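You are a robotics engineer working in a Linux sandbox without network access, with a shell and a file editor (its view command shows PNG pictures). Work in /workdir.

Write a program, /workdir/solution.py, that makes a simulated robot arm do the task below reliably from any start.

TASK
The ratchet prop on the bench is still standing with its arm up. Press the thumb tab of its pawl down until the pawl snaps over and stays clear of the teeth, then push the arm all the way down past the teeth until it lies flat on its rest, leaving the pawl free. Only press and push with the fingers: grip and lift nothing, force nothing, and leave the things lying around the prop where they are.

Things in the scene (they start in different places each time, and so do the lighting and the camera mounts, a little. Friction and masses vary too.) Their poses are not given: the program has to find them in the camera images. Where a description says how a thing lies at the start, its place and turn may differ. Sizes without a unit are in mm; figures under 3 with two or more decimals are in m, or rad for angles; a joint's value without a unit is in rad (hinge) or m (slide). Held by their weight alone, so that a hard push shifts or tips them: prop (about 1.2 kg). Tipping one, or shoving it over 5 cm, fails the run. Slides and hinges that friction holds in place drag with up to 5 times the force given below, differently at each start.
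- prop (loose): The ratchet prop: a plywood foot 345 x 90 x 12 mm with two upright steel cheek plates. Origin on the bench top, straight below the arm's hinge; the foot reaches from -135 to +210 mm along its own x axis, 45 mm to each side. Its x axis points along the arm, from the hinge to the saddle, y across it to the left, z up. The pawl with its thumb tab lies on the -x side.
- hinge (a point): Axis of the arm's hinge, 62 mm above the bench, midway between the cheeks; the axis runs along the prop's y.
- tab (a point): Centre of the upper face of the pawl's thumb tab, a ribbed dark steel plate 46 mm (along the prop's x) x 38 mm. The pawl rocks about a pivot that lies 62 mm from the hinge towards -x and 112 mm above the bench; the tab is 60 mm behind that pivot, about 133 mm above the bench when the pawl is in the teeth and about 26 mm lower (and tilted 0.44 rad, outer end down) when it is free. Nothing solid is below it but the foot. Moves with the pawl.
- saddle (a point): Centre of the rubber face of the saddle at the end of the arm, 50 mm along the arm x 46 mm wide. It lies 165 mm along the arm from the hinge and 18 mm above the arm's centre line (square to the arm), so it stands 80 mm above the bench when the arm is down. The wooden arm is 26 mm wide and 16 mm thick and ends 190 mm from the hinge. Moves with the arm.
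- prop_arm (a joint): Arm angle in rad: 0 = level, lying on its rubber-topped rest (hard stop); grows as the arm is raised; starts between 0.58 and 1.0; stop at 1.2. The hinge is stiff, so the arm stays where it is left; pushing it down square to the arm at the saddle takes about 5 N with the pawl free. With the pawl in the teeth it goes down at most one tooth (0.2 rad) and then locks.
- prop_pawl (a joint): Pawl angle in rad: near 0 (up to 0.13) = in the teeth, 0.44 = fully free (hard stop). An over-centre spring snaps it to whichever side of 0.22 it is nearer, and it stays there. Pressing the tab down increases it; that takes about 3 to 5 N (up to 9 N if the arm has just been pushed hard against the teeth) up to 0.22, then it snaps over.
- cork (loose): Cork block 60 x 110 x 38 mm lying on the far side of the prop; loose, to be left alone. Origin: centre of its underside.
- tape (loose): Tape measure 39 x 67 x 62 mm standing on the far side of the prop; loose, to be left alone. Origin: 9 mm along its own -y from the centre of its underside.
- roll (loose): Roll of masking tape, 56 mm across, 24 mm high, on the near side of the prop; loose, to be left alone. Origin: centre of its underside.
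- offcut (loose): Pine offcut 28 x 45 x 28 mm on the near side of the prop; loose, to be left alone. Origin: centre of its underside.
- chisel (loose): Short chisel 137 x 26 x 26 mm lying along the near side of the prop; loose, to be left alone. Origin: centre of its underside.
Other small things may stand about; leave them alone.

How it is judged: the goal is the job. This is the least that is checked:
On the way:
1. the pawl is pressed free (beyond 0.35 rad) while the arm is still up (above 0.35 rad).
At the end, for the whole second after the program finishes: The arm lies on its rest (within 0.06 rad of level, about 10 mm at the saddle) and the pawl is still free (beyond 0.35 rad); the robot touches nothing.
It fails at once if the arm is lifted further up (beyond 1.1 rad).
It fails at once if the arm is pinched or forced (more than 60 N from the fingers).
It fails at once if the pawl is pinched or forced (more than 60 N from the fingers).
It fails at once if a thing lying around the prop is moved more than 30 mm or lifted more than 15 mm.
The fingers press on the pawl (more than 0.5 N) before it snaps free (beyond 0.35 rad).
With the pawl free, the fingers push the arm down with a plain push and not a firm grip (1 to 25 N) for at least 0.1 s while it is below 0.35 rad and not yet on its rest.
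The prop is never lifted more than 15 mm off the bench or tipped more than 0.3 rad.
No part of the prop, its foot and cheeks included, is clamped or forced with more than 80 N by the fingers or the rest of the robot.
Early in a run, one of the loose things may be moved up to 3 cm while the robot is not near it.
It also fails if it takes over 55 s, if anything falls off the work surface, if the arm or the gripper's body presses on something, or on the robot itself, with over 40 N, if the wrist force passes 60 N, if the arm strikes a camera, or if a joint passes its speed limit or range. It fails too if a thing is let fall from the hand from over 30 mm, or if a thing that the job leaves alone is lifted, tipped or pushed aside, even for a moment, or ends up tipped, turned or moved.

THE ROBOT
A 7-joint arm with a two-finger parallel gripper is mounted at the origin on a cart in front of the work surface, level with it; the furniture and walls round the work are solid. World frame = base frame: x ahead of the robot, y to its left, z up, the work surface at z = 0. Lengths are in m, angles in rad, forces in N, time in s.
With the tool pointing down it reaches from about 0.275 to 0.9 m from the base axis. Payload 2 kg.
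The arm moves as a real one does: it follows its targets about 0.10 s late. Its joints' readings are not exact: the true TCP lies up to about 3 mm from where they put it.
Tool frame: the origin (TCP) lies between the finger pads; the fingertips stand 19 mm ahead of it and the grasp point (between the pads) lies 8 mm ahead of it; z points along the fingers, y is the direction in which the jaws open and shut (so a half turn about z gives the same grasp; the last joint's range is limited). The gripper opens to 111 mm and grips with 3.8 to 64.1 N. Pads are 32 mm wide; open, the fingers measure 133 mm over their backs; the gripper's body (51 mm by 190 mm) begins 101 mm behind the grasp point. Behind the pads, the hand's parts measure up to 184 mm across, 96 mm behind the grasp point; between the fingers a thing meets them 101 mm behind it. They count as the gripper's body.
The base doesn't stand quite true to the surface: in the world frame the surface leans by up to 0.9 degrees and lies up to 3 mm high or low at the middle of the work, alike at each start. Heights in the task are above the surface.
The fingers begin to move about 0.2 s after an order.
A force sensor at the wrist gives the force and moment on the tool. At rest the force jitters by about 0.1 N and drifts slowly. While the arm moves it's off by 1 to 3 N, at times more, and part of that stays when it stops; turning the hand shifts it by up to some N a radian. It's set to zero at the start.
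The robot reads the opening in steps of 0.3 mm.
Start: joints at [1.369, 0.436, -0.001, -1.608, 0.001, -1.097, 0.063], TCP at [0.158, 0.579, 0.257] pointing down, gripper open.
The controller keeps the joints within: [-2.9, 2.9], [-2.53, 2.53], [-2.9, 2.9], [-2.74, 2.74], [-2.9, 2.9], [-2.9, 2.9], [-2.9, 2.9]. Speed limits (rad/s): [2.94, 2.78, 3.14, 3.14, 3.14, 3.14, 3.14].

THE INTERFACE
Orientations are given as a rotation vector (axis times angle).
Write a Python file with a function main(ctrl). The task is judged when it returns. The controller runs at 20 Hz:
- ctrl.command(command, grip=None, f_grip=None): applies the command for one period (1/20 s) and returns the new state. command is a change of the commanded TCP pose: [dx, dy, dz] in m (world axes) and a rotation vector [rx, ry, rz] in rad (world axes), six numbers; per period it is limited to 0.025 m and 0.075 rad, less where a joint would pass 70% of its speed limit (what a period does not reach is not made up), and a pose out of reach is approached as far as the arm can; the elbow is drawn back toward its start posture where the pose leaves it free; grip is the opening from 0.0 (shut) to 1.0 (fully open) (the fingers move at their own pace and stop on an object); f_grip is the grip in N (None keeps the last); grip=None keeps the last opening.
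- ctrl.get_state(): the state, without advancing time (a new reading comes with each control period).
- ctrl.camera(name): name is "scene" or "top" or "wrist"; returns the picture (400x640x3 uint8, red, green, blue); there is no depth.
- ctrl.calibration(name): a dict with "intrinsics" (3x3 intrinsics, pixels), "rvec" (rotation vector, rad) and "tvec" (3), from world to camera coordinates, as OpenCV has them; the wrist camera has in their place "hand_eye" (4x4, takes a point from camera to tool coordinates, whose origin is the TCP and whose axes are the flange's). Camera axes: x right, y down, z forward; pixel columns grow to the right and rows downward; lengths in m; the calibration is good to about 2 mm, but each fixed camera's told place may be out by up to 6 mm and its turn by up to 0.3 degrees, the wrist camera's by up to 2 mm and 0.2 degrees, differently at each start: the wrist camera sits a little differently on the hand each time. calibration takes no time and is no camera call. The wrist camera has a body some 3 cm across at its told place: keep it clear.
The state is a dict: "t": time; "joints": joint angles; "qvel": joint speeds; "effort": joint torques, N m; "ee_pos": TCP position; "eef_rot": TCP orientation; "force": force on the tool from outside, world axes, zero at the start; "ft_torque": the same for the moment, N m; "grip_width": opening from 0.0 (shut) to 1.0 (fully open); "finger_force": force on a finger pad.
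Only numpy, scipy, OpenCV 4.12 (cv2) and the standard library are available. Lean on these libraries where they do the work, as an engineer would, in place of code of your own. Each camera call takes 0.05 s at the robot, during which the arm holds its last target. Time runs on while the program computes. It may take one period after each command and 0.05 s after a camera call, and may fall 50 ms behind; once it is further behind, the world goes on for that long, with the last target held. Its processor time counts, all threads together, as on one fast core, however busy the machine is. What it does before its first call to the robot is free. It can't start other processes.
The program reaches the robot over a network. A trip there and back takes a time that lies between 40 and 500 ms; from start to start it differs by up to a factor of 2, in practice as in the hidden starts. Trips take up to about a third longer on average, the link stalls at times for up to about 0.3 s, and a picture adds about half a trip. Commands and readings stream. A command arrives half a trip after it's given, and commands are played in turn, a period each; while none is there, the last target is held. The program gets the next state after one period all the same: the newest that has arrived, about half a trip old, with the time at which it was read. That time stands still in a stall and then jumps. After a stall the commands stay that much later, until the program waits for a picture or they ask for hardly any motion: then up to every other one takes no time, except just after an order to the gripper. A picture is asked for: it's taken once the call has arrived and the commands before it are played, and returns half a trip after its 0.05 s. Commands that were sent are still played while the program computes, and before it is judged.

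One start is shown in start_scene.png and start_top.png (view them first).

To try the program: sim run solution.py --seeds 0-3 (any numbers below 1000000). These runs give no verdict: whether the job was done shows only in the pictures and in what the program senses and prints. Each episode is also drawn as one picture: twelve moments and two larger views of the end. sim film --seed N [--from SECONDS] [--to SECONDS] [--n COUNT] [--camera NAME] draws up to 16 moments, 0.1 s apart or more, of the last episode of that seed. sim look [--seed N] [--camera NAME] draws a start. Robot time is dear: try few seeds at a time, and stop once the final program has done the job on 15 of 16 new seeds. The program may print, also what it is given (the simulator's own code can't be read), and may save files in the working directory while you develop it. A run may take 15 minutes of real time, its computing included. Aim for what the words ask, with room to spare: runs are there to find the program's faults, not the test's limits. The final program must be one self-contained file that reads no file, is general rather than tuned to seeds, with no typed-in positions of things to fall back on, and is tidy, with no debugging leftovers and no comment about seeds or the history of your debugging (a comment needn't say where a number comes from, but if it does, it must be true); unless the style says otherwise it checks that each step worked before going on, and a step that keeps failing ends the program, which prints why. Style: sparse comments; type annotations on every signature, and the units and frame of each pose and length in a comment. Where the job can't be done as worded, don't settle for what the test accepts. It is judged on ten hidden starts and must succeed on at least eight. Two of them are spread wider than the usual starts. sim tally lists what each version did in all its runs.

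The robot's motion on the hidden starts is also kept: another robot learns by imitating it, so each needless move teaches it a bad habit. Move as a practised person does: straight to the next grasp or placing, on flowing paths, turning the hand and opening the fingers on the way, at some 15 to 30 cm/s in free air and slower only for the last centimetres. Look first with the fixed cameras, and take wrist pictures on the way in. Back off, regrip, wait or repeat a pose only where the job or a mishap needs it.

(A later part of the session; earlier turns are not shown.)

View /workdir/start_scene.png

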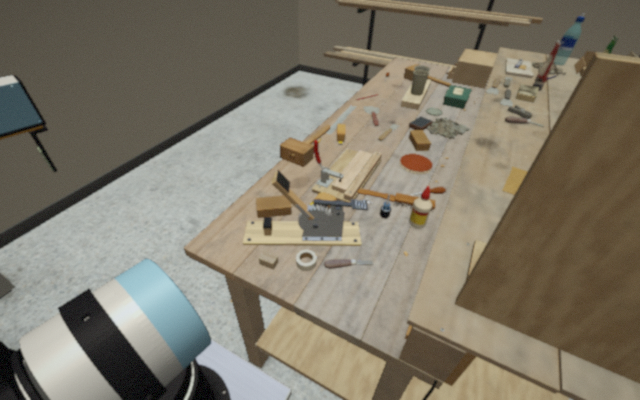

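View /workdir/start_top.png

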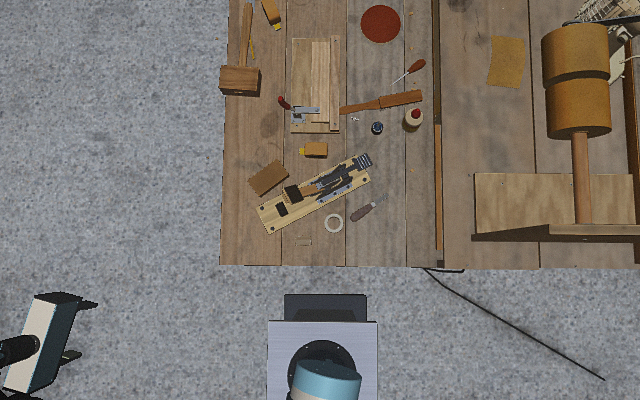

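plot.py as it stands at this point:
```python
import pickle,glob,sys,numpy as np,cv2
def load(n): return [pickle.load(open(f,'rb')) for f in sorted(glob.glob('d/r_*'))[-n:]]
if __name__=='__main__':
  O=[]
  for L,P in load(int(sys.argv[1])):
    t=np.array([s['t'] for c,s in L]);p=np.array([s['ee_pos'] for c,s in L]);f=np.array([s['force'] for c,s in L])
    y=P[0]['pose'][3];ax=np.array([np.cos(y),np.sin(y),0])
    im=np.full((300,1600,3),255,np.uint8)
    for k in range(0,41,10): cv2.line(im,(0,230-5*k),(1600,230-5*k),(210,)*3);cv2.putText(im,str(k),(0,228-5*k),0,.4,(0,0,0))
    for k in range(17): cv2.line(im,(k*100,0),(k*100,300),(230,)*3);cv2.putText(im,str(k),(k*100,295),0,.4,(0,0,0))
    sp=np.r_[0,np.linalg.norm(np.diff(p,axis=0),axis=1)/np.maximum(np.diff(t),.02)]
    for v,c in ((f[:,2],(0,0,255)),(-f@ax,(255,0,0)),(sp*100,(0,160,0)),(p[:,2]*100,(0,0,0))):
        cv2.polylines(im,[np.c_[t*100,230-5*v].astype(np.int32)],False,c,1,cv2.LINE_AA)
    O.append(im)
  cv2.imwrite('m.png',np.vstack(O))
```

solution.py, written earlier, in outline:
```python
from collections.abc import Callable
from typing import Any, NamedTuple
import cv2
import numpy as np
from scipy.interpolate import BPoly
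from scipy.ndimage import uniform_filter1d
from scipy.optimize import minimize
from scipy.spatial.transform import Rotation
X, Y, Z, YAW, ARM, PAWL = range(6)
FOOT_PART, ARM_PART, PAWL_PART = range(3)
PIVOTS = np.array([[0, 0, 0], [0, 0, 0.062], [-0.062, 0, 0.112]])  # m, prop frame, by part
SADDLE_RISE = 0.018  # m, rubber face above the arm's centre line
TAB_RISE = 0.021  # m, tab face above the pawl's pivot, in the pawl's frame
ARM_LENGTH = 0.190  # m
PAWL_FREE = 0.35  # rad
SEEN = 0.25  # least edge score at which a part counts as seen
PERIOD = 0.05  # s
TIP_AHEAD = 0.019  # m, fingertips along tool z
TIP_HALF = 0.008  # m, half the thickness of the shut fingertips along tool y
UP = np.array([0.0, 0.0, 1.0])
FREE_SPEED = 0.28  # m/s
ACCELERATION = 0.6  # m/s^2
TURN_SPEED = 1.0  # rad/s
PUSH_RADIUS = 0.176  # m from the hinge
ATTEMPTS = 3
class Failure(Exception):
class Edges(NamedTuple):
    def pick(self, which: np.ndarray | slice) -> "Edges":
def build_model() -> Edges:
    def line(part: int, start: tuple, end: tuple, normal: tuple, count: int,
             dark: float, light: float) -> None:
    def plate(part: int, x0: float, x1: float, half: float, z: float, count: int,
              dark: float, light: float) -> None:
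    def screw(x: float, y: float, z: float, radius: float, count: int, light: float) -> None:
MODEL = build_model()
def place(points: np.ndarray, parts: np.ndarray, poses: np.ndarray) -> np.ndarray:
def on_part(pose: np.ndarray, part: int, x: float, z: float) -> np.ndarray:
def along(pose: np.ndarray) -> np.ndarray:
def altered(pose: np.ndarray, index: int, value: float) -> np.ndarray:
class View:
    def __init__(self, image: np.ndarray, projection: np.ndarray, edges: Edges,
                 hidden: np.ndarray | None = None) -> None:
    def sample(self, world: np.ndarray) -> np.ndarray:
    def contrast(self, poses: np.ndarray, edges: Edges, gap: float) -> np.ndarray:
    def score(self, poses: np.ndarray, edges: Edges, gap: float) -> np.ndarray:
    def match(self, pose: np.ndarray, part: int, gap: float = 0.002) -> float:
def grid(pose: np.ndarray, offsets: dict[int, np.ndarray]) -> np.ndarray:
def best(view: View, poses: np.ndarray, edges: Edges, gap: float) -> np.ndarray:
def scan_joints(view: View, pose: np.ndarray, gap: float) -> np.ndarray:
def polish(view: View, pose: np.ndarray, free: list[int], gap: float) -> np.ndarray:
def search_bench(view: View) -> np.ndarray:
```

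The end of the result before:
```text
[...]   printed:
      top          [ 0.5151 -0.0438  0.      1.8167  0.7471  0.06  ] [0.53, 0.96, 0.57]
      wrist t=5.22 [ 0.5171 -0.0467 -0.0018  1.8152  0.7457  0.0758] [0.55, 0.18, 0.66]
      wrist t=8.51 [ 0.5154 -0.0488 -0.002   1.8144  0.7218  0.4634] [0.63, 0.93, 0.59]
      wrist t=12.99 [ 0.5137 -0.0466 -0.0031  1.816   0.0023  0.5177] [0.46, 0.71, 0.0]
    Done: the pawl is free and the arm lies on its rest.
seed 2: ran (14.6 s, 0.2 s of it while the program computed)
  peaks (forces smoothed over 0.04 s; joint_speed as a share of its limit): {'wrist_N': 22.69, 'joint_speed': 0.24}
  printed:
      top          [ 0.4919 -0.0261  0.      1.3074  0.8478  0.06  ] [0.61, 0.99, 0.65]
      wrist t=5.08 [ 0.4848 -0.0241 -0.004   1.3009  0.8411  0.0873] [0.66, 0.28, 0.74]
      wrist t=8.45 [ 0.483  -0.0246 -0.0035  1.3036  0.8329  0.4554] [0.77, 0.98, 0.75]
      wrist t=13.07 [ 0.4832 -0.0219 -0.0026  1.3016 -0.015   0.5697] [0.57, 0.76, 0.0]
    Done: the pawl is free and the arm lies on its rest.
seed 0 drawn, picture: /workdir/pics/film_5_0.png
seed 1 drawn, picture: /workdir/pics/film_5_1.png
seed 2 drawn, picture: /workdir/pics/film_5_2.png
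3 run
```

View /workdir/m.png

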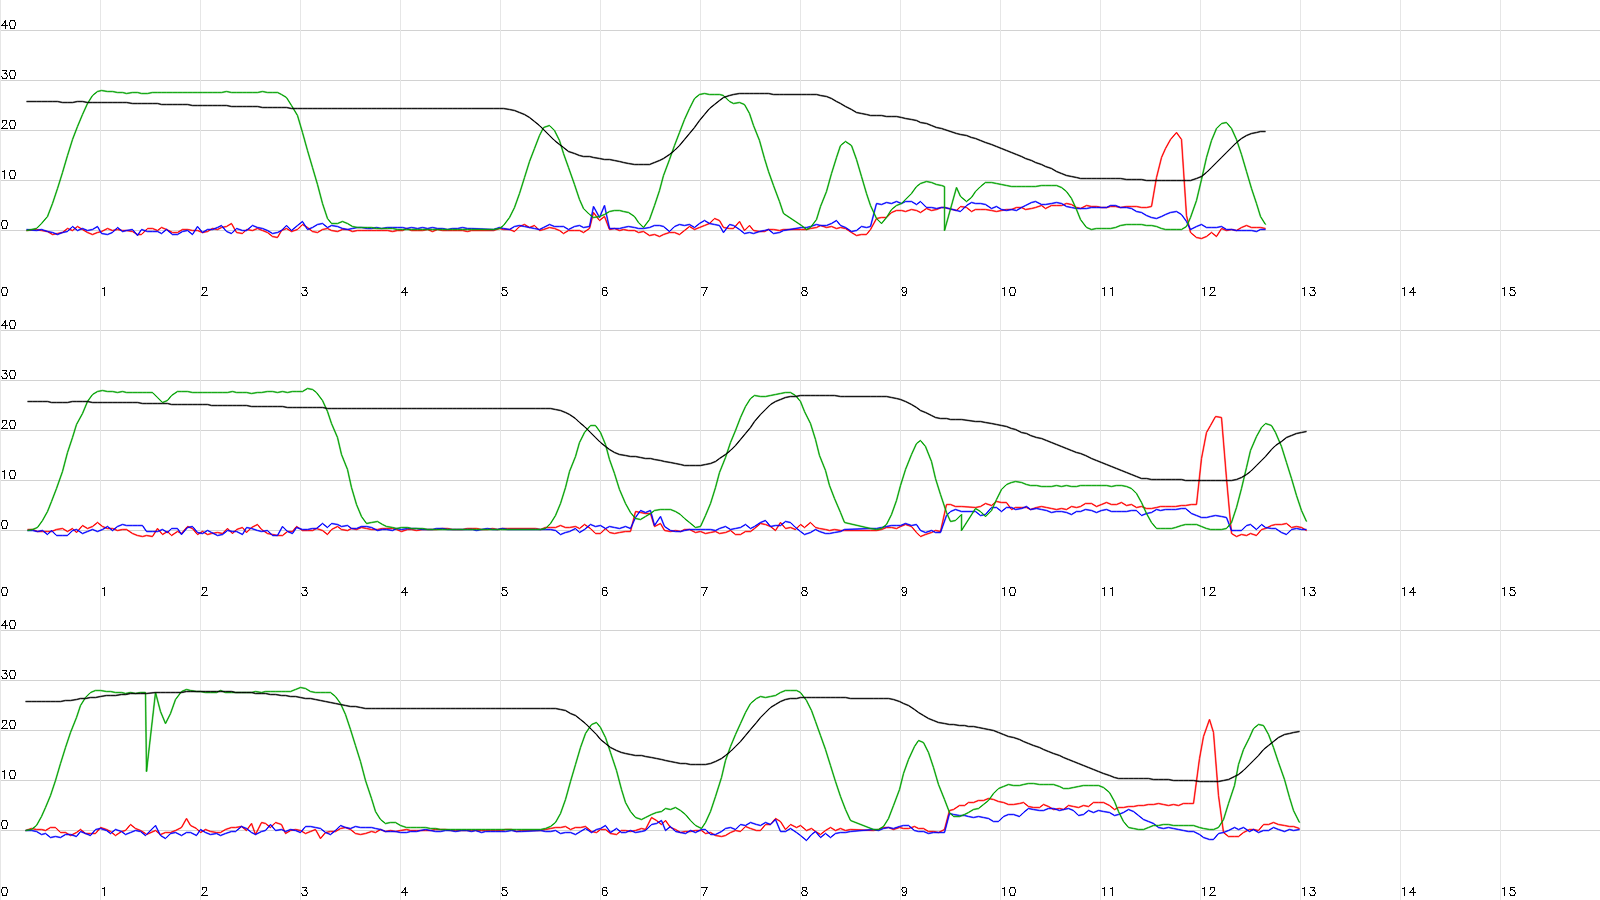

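```bash
cd /workdir; cat > det.py <<'E'
from plot import *
import solution as S
from scipy.spatial.transform import Rotation as R
np.set_printoptions(precision=1,suppress=True,linewidth=170)
L,P=load(int(sys.argv[1]))[0]
cmd=P[0]['st']['ee_pos'].copy();pose=P[0]['pose']
for i,(c,s) in enumerate(L):
    for p in P[1:]:
        if p['i']==i: print('PIC',p['st']['t'],(p['st']['ee_pos']-cmd)*1000);cmd=p['st']['ee_pos'].copy();pose=p['pose']
    cmd+=c[:3];M=R.from_euler('z',pose[3]).as_matrix().T;f=lambda q:M@(q-pose[:3]-[0,0,.019])*1000
    if float(sys.argv[2])<s['t']<float(sys.argv[3]):print('%.2f'%s['t'],f(cmd),f(s['ee_pos']),M@s['force'],'%.2f %.2f'%(abs(s['qvel']).max(),s['grip_width']))
E
python3 det.py 3 3.1 12
```

View /workdir/pics/film_5_1.png

```text
3.12 [-99.5   0.7 223. ] [-96.5   8.  223.9] [-0.6 -1.1 -0.3] 0.31 0.01
3.17 [-99.9   0.1 223. ] [-99.3   4.4 223.7] [-1.2 -1.1 -0.5] 0.24 0.01
3.23 [-100.    0.  223.] [-100.7    2.1  223.6] [-1.4 -1.3  0.1] 0.17 0.01
3.27 [-100.    0.  223.] [-100.9    1.   223.5] [-0.5 -0.7  0.4] 0.11 0.01
3.32 [-100.    0.  223.] [-100.6    0.6  223.4] [-0.8 -1.  -0.1] 0.12 0.01
3.38 [-100.    0.  223.] [-100.     0.3  223.2] [-0.8 -0.5 -0.2] 0.12 0.01
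3.42 [-100.    0.  223.] [-99.1   0.1 223.5] [-0.4 -0.5  0.1] 0.13 0.01
3.48 [-100.    0.  223.] [-98.5   0.1 223.7] [-0.2 -0.5  0. ] 0.12 0.01
3.52 [-100.    0.  223.] [-98.3   0.3 223.9] [-0.2 -0.5 -0.2] 0.12 0.01
3.58 [-100.    0.  223.] [-98.4   0.5 224. ] [-0.4 -0.3 -0.1] 0.11 0.01
3.62 [-100.    0.  223.] [-98.6   0.6 224. ] [-0.5 -0.2 -0.2] 0.11 0.01
3.67 [-100.    0.  223.] [-98.9   0.6 224. ] [-0.4 -0.3 -0.2] 0.11 0.01
3.72 [-100.    0.  223.] [-99.    0.4 224. ] [-0.4 -0.3 -0.2] 0.11 0.01
3.77 [-100.    0.  223.] [-99.2   0.3 223.9] [-0.4 -0.5 -0.1] 0.11 0.01
3.82 [-100.    0.  223.] [-99.3   0.3 223.8] [-0.2 -0.6 -0.1] 0.11 0.01
3.88 [-100.    0.  223.] [-99.4   0.2 223.8] [-0.4 -0.6 -0.1] 0.10 0.01
3.92 [-100.    0.  223.] [-99.5   0.2 223.7] [-0.5 -0.4 -0.2] 0.10 0.01
3.98 [-100.    0.  223.] [-99.5   0.1 223.7] [-0.4 -0.6 -0. ] 0.10 0.01
4.03 [-100.    0.  223.] [-99.5   0.1 223.7] [-0.4 -0.4 -0.1] 0.10 0.01
4.07 [-100.    0.  223.] [-99.5   0.1 223.7] [-0.3 -0.4  0.2] 0.10 0.01
4.12 [-100.    0.  223.] [-99.5   0.1 223.7] [-0.5 -0.5 -0.1] 0.09 0.01
4.17 [-100.    0.  223.] [-99.5   0.1 223.7] [-0.4 -0.3 -0.1] 0.09 0.01
4.22 [-100.    0.  223.] [-99.6   0.1 223.7] [-0.5 -0.5 -0. ] 0.09 0.01
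4.28 [-100.    0.  223.] [-99.5   0.1 223.7] [-0.4 -0.5  0. ] 0.09 0.01
4.33 [-100.    0.  223.] [-99.6   0.1 223.7] [-0.4 -0.4 -0.3] 0.09 0.01
4.38 [-100.    0.  223.] [-99.5   0.1 223.7] [-0.3 -0.5  0. ] 0.09 0.01
4.42 [-100.    0.  223.] [-99.6   0.1 223.7] [-0.4 -0.4 -0. ] 0.09 0.01
4.47 [-100.    0.  223.] [-99.6   0.1 223.7] [-0.2 -0.4 -0.2] 0.08 0.01
4.53 [-100.    0.  223.] [-99.5   0.  223.7] [-0.2 -0.3 -0.1] 0.08 0.01
4.58 [-100.    0.  223.] [-99.5   0.1 223.7] [-0.4 -0.4 -0.2] 0.08 0.01
4.62 [-100.    0.  223.] [-99.6   0.1 223.7] [-0.5 -0.4 -0.1] 0.08 0.01
4.67 [-100.    0.  223.] [-99.6   0.1 223.7] [-0.3 -0.4 -0.3] 0.08 0.01
4.72 [-100.    0.  223.] [-99.6   0.1 223.7] [-0.3 -0.4 -0. ] 0.08 0.01
PIC 4.8917 [0.2 0.4 0.7]
4.93 [-100.7   -7.4  224.9] [-100.2   -7.6  226. ] [-0.2 -0.4 -0. ] 0.02 0.01
4.99 [-101.7   -7.1  223. ] [-100.3   -7.7  226. ] [-0.4 -0.7  0.2] 0.02 0.01
5.03 [-103.2   -6.6  219.9] [-100.5   -7.7  225.7] [-0.4 -0.6  0.2] 0.05 0.01
5.09 [-105.2   -6.   215.5] [-100.9   -7.6  224.3] [-0.1 -0.5  0.1] 0.11 0.01
5.14 [-107.7   -5.2  209.7] [-101.7   -7.2  222.2] [-0.6 -0.1 -0.3] 0.16 0.01
5.19 [-110.6   -4.4  202.7] [-103.3   -6.8  219. ] [-0.8 -0.7  0.6] 0.23 0.01
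5.24 [-113.7   -3.4  194.2] [-105.7   -6.3  214.4] [-0.7 -1.2  1.1] 0.30 0.01
5.29 [-116.7   -2.5  184.5] [-108.5   -5.6  208.2] [-0.5 -1.2  0.5] 0.37 0.01
5.34 [-119.5   -1.7  174.3] [-111.6   -4.7  200.6] [-0.3 -0.6  0.9] 0.43 0.01
5.39 [-121.6   -1.   164.5] [-114.7   -3.7  191.8] [-0.1  0.1 -0. ] 0.49 0.01
5.43 [-123.1   -0.6  155.8] [-117.3   -2.9  183.8] [-0.5 -0.5  0.1] 0.51 0.01
5.49 [-124.1   -0.3  148.3] [-120.6   -1.8  172.1] [-1.2 -0.5  0.5] 0.50 0.01
5.54 [-124.6   -0.1  142.2] [-122.9   -0.8  162.4] [-0.6 -0.4  0.2] 0.46 0.01
5.59 [-124.9   -0.   137.5] [-124.6   -0.1  153.7] [-0.6  0.4 -0.2] 0.39 0.01
5.63 [-125.    -0.   134.1] [-125.6    0.3  147.4] [-0.6  0.3 -0.6] 0.34 0.01
5.68 [-125.    -0.   131.7] [-126.2    0.6  141.2] [-0.1 -0.7 -0. ] 0.27 0.01
5.74 [-125.    -0.   129.8] [-126.4    0.7  135.8] [-0.6 -0.9 -0.1] 0.19 0.01
5.79 [-125.     0.   128.1] [-126.2    0.5  132.7] [-0.8 -0.9 -0. ] 0.14 0.01
5.83 [-125.     0.   126.4] [-125.9    0.3  131. ] [-0.5 -0.7 -0.4] 0.11 0.01
5.89 [-125.     0.   124.7] [-125.4   -0.1  129.3] [-0.7 -0.7  0.3] 0.10 0.01
5.93 [-125.     0.   123.1] [-125.3   -0.2  128.3] [-4.7 -0.7  3.6] 0.06 0.01
5.99 [-125.     0.   121.4] [-125.5   -0.2  126.7] [-2.6 -0.5  2. ] 0.09 0.01
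6.04 [-125.     0.   119.7] [-125.5   -0.2  125.1] [-4.9 -0.6  2.8] 0.09 0.01
6.09 [-125.    0.  118.] [-125.2   -0.3  123.4] [-0.3 -0.7  0. ] 0.11 0.01
6.14 [-125.     0.   116.4] [-124.7   -0.4  121.5] [-0.3 -0.2  0.3] 0.10 0.01
6.19 [-125.     0.   115.1] [-124.4   -0.4  119.6] [-0.3 -0.6 -0. ] 0.09 0.01
6.23 [-125.     0.   114.5] [-124.3   -0.3  118. ] [-0.6 -0.4  0.1] 0.08 0.01
6.28 [-125.     0.   114.3] [-124.4   -0.1  116.3] [-0.6 -0.1 -0.1] 0.07 0.01
6.34 [-125.     0.   115.9] [-124.5    0.2  114.8] [-0.5 -0.5 -0.2] 0.04 0.01
6.38 [-125.    0.  118.] [-124.6    0.3  114.2] [-0.3 -0.6 -0.5] 0.04 0.01
6.43 [-125.     0.   121.3] [-124.8    0.2  114.2] [-0.3 -0.8 -0.4] 0.05 0.01
6.49 [-124.9    0.   126.1] [-125.3    0.7  115.2] [-0.5 -0.3 -1.1] 0.12 0.01
6.54 [-124.7    0.   132.4] [-125.8    1.3  117.5] [-0.8 -0.1 -0.8] 0.18 0.01
6.59 [-124.4    0.   140.1] [-125.9    1.4  121.5] [-0.8 -0.3 -1.4] 0.24 0.01
6.63 [-123.9    0.   149.2] [-125.6    1.2  126. ] [-0.6 -0.4 -0.9] 0.30 0.01
6.69 [-122.9    0.   159.7] [-124.9    0.9  134.1] [ 0.2 -1.6 -0.4] 0.38 0.01
6.74 [-121.4    0.   171.4] [-124.3    0.7  142.6] [-0.6 -0.6 -0.5] 0.45 0.01
6.79 [-119.1    0.   184. ] [-123.6    0.6  152.3] [-1.  -0.7 -1. ] 0.53 0.01
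6.84 [-115.7    0.   196.9] [-122.5    0.5  163.3] [-0.9 -1.2 -0.1] 0.59 0.01
6.89 [-110.7    0.   209.3] [-120.7    0.4  175.3] [-1.2 -0.8  0.7] 0.63 0.01
6.94 [-104.     0.   220.8] [-118.1    0.2  188.2] [-0.5 -0.4  0.2] 0.65 0.01
6.99 [-95.2   0.  230.7] [-114.5   -0.2  201.3] [-1.2 -1.   0.6] 0.64 0.01
7.04 [-84.6   0.  238.6] [-109.4   -0.6  213.9] [-1.9 -0.8  0.9] 0.60 0.01
7.09 [-72.6   0.  244.4] [-102.2   -1.   225.4] [-1.4  0.   1.4] 0.53 0.01
7.14 [-59.8   0.  248.3] [-92.8  -1.2 235.2] [-1.1 -0.2  2.3] 0.48 0.01
7.19 [-46.6   0.  250.8] [-81.7  -1.4 242.8] [-0.9 -0.4  2. ] 0.50 0.01
7.23 [-33.4   0.  252.4] [-71.6  -1.5 247.6] [ 0.4 -0.1  0.5] 0.47 0.01
7.29 [-20.8   0.  253.3] [-57.3  -1.3 252. ] [-1.  -0.1  0.3] 0.49 0.01
7.33 [ -9.2   0.  253.7] [-46.9  -1.1 254. ] [-0.8 -1.   0.3] 0.48 0.01
7.39 [  1.1   0.  254. ] [-32.1  -0.8 255.6] [-0.2 -0.   1.8] 0.46 0.01
7.44 [ 10.    0.  254.1] [-19.5  -0.7 256.2] [ 0.6  0.4 -0.1] 0.42 0.01
7.49 [ 17.4   0.  254.1] [ -7.9  -0.5 256.2] [ 0.4 -0.2  0.9] 0.37 0.01
7.53 [ 23.5   0.  254.1] [  0.8  -0.3 256.1] [ 0.8 -0.4 -0.1] 0.33 0.01
7.59 [ 28.1   0.  254.2] [ 11.2  -0.1 255.8] [ 0.3 -0.5 -0.2] 0.27 0.01
7.64 [ 31.2   0.  254.2] [ 18.4   0.  255.5] [ 0.  -0.4 -0.2] 0.22 0.01
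7.68 [ 33.1   0.  254.2] [ 23.2   0.  255.3] [-0.1  0.1  0.2] 0.18 0.01
7.73 [ 34.    0.  254.2] [ 27.7   0.  254.9] [ 0.6 -0.2  0.1] 0.13 0.01
7.79 [ 34.4   0.  254.2] [ 31.   -0.  254.6] [ 0.5 -0.5 -0.1] 0.08 0.01
7.83 [ 34.4   0.  254.2] [ 32.4  -0.  254.4] [ 0.1 -0.5  0.1] 0.05 0.01
PIC 7.9667 [-0.3 -0.5  0.2]
8.02 [ 35.9  -1.  252.9] [ 35.   -1.  253.7] [-0.6 -0.6  0.1] 0.01 0.01
8.07 [ 37.5  -1.  251.4] [ 35.1  -1.  253.7] [-0.6 -0.6  0. ] 0.01 0.01
8.11 [ 40.2  -0.9 249. ] [ 35.2  -0.9 253.6] [-0.7 -0.7  0.2] 0.03 0.01
8.17 [ 44.   -0.7 245.6] [ 36.2  -1.  252.9] [-1.1 -0.1  0.6] 0.06 0.01
8.21 [ 48.9  -0.6 241.3] [ 37.7  -1.3 251.7] [-1.   0.1  1. ] 0.09 0.01
8.27 [ 54.9  -0.4 236.2] [ 41.2  -1.7 248.7] [-0.9 -0.8  0.5] 0.13 0.01
8.32 [ 61.3  -0.3 230.8] [ 45.5  -1.7 245. ] [-1.4 -0.6  0.7] 0.17 0.01
8.37 [ 67.5  -0.2 225.6] [ 50.9  -1.5 240.2] [-1.9 -0.7  0.3] 0.21 0.01
8.41 [ 72.8  -0.1 221.3] [ 56.1  -1.2 235.6] [-1.  -0.7  0.5] 0.24 0.01
8.46 [ 77.1  -0.  217.9] [ 62.7  -0.6 229.7] [-0.5 -0.1  0.3] 0.25 0.01
8.52 [ 80.3  -0.  215.5] [ 69.9   0.1 223.1] [ 0.3  0.2 -0.4] 0.22 0.01
8.57 [ 82.7  -0.  213.9] [ 75.1   0.6 218.3] [ 0.2 -1.  -1.1] 0.18 0.01
8.62 [ 84.6  -0.  212.7] [ 79.2   0.9 214.8] [-0.6 -0.9 -1. ] 0.13 0.01
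8.67 [ 86.3   0.  211.7] [ 82.1   0.9 212.7] [-0.5 -0.7 -0.9] 0.08 0.01
8.71 [ 87.9   0.  210.6] [ 83.9   0.8 211.7] [-0.6 -0.7  0. ] 0.07 0.01
8.77 [ 89.6   0.  209.6] [ 85.2   0.5 211.2] [-5.3  0.7  2.3] 0.05 0.01
8.82 [ 91.2   0.  208.5] [ 85.7   0.4 210.9] [-5.   1.1  2.6] 0.05 0.01
8.87 [ 93.   -0.  207.3] [ 86.9   0.3 210.5] [-5.5  1.2  2.5] 0.05 0.01
8.92 [ 95.1  -0.  205.8] [ 88.7  -0.1 209.8] [-5.2  1.   3.6] 0.05 0.01
8.97 [ 97.8  -0.  203.8] [ 91.   -0.4 208.8] [-5.7  0.7  4. ] 0.06 0.01
9.02 [100.9  -0.  201.3] [ 93.3  -0.5 207.5] [-5.3  0.6  3.9] 0.07 0.01
9.06 [104.3  -0.  198.6] [ 95.4  -0.5 206.1] [-5.8  0.9  3.8] 0.09 0.01
9.12 [107.7  -0.  195.8] [ 98.8  -0.6 203.5] [-5.7  0.6  4.1] 0.12 0.01
9.17 [111.   -0.  192.8] [102.2  -0.5 200.8] [-5.1  0.1  3.9] 0.13 0.01
9.21 [114.2  -0.  189.8] [105.3  -0.6 198.4] [-5.8  0.2  3.6] 0.14 0.01
9.27 [117.4  -0.  186.7] [109.5  -0.6 194.7] [-4.5 -0.9  4.3] 0.14 0.01
9.32 [120.5   0.  183.6] [113.   -0.5 191.5] [-4.5 -0.8  4. ] 0.14 0.01
9.37 [123.5   0.  180.3] [116.3  -0.5 188.3] [-4.3 -1.1  4.2] 0.13 0.01
9.42 [126.4   0.  177. ] [119.4  -0.5 185.1] [-4.5 -1.3  4.6] 0.13 0.01
9.45 [129.2   0.  173.6] [121.4  -0.5 183. ] [-4.4 -1.4  4.6] 0.13 0.01
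9.45 [132.    0.  170.1] [121.4  -0.5 183. ] [-4.4 -1.4  4.6] 0.13 0.01
9.57 [134.6  -0.  166.6] [128.   -0.5 175.6] [-4.  -2.6  3.9] 0.12 0.01
9.61 [137.2   0.  163. ] [129.7  -0.5 173.4] [-3.8 -3.2  4.8] 0.09 0.01
9.67 [139.7   0.  159.4] [131.8  -0.5 170.8] [-5.  -2.3  4.5] 0.09 0.01
9.72 [142.    0.  155.6] [133.8  -0.5 168.2] [-5.4 -1.7  3.7] 0.11 0.01
9.76 [144.3  -0.  151.9] [135.7  -0.5 165.6] [-5.3 -2.3  4.1] 0.12 0.01
9.81 [146.5  -0.  148. ] [138.2  -0.5 162.1] [-5.2 -2.   4.1] 0.13 0.01
9.86 [148.6  -0.  144.2] [140.9  -0.4 158.2] [-5.1 -1.9  4.1] 0.14 0.01
9.92 [150.6  -0.  140.2] [143.8  -0.3 153.5] [-4.3 -2.1  3.9] 0.14 0.01
9.97 [152.5  -0.  136.2] [146.2  -0.3 149.5] [-4.7 -1.6  3.7] 0.14 0.01
10.02 [154.3  -0.  132.2] [148.4  -0.3 145.6] [-4.1 -2.1  3.8] 0.14 0.01
10.07 [156.   -0.  128.1] [150.4  -0.3 141.7] [-3.9 -2.6  4.1] 0.14 0.01
10.12 [157.6  -0.  124. ] [152.4  -0.3 137.7] [-4.1 -3.3  4.1] 0.13 0.01
10.17 [159.1  -0.  119.9] [154.2  -0.3 133.8] [-3.9 -2.1  4.5] 0.14 0.01
10.22 [160.5  -0.  115.7] [155.9  -0.2 129.8] [-4.6 -2.   4.5] 0.13 0.01
10.26 [161.8  -0.  111.4] [157.3  -0.2 126.4] [-4.8 -1.7  4.1] 0.13 0.01
10.32 [163.   -0.  107.2] [159.1  -0.2 121.7] [-5.6 -2.   4.3] 0.13 0.01
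10.36 [164.1  -0.  102.9] [160.4  -0.2 118.3] [-5.7 -1.8  4.4] 0.14 0.01
10.42 [165.    0.   98.6] [162.   -0.2 113.4] [-5.1 -1.4  4.9] 0.15 0.01
10.46 [165.9   0.   94.5] [163.   -0.2 109.8] [-5.  -1.7  4.3] 0.16 0.01
10.52 [166.5   0.   91.1] [164.3  -0.2 104.8] [-5.3 -1.9  4.8] 0.15 0.01
10.57 [166.9   0.   88.7] [165.3  -0.2 100.5] [-5.5 -2.   4.9] 0.15 0.01
10.62 [167.1   0.   87.5] [166.2  -0.2  96.3] [-5.2 -2.6  4.8] 0.15 0.01
10.67 [167.1   0.   87.1] [166.9  -0.2  92.5] [-4.8 -3.1  5.3] 0.12 0.01
10.72 [167.1   0.   87. ] [167.3  -0.3  89.4] [-4.5 -3.   5.1] 0.09 0.01
10.77 [167.1   0.   86.6] [167.6  -0.2  87.4] [-4.4 -2.8  4.6] 0.05 0.01
10.81 [167.1   0.   86.2] [167.7  -0.2  86.5] [-4.3 -2.8  4.4] 0.02 0.01
10.87 [167.1   0.   85.8] [167.8  -0.1  86.3] [-4.3 -2.6  4.9] 0.01 0.01
10.92 [167.1   0.   85.4] [167.9  -0.1  86.2] [-4.4 -2.6  4.7] 0.01 0.01
10.97 [167.1   0.   85. ] [167.9  -0.   86.1] [-4.4 -2.5  4.7] 0.02 0.01
11.02 [167.1   0.   84.6] [168.   0.  86.] [-4.6 -2.6  4.6] 0.02 0.01
11.07 [167.1   0.   84.2] [168.1   0.1  85.8] [-4.5 -2.5  4.5] 0.02 0.01
11.11 [167.1   0.   83.8] [168.1   0.1  85.7] [-4.9 -2.2  4.6] 0.01 0.01
11.16 [167.1   0.   83.4] [168.2   0.2  85.5] [-4.8 -2.   4.6] 0.02 0.01
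11.21 [167.1   0.   83. ] [168.2   0.2  85.1] [-4.5 -2.1  4.5] 0.02 0.01
11.27 [167.1   0.   82.6] [168.3   0.2  84.5] [-4.4 -2.1  4.8] 0.02 0.01
11.32 [167.1   0.   82.2] [168.4   0.2  83.9] [-4.3 -1.9  4.6] 0.02 0.01
11.37 [167.1   0.   81.8] [168.4   0.2  83.3] [-3.8 -1.7  4.8] 0.02 0.01
11.42 [167.1   0.   81.4] [168.5   0.2  82.8] [-3.6 -1.8  4.6] 0.02 0.01
11.47 [167.1   0.   81. ] [168.5   0.2  82.3] [-2.9 -1.4  4.5] 0.02 0.01
11.52 [167.1   0.   80.6] [168.6   0.2  81.9] [-2.5 -1.4  4.8] 0.02 0.01
11.57 [167.1   0.   80.2] [168.6   0.1  81.6] [-2.4 -0.2 10.5] 0.01 0.01
11.62 [167.1   0.   79.8] [168.6   0.1  81.4] [-2.7  0.5 14.5] 0.00 0.01
11.66 [167.1   0.   81. ] [168.6   0.1  81.4] [-3.1  0.9 16.3] 0.00 0.01
11.71 [167.1   0.   83.1] [168.6   0.1  81.4] [-3.5  1.5 18.1] 0.00 0.01
11.77 [167.1   0.   86.5] [168.6   0.1  81.3] [-3.6  1.8 19.4] 0.01 0.01
11.82 [167.1   0.   91.2] [168.6   0.1  81.3] [-3.1  1.3 18.1] 0.01 0.01
11.87 [167.1   0.   97.3] [168.6   0.2  81.6] [-1.6 -2.   3. ] 0.02 0.01
11.91 [167.1   0.  104.7] [168.3   0.7  82.4] [-0.1 -1.1 -0.4] 0.11 0.01
11.97 [167.1   0.  113.5] [167.4   1.9  85.5] [-0.6 -0.5 -1.5] 0.21 0.01
```

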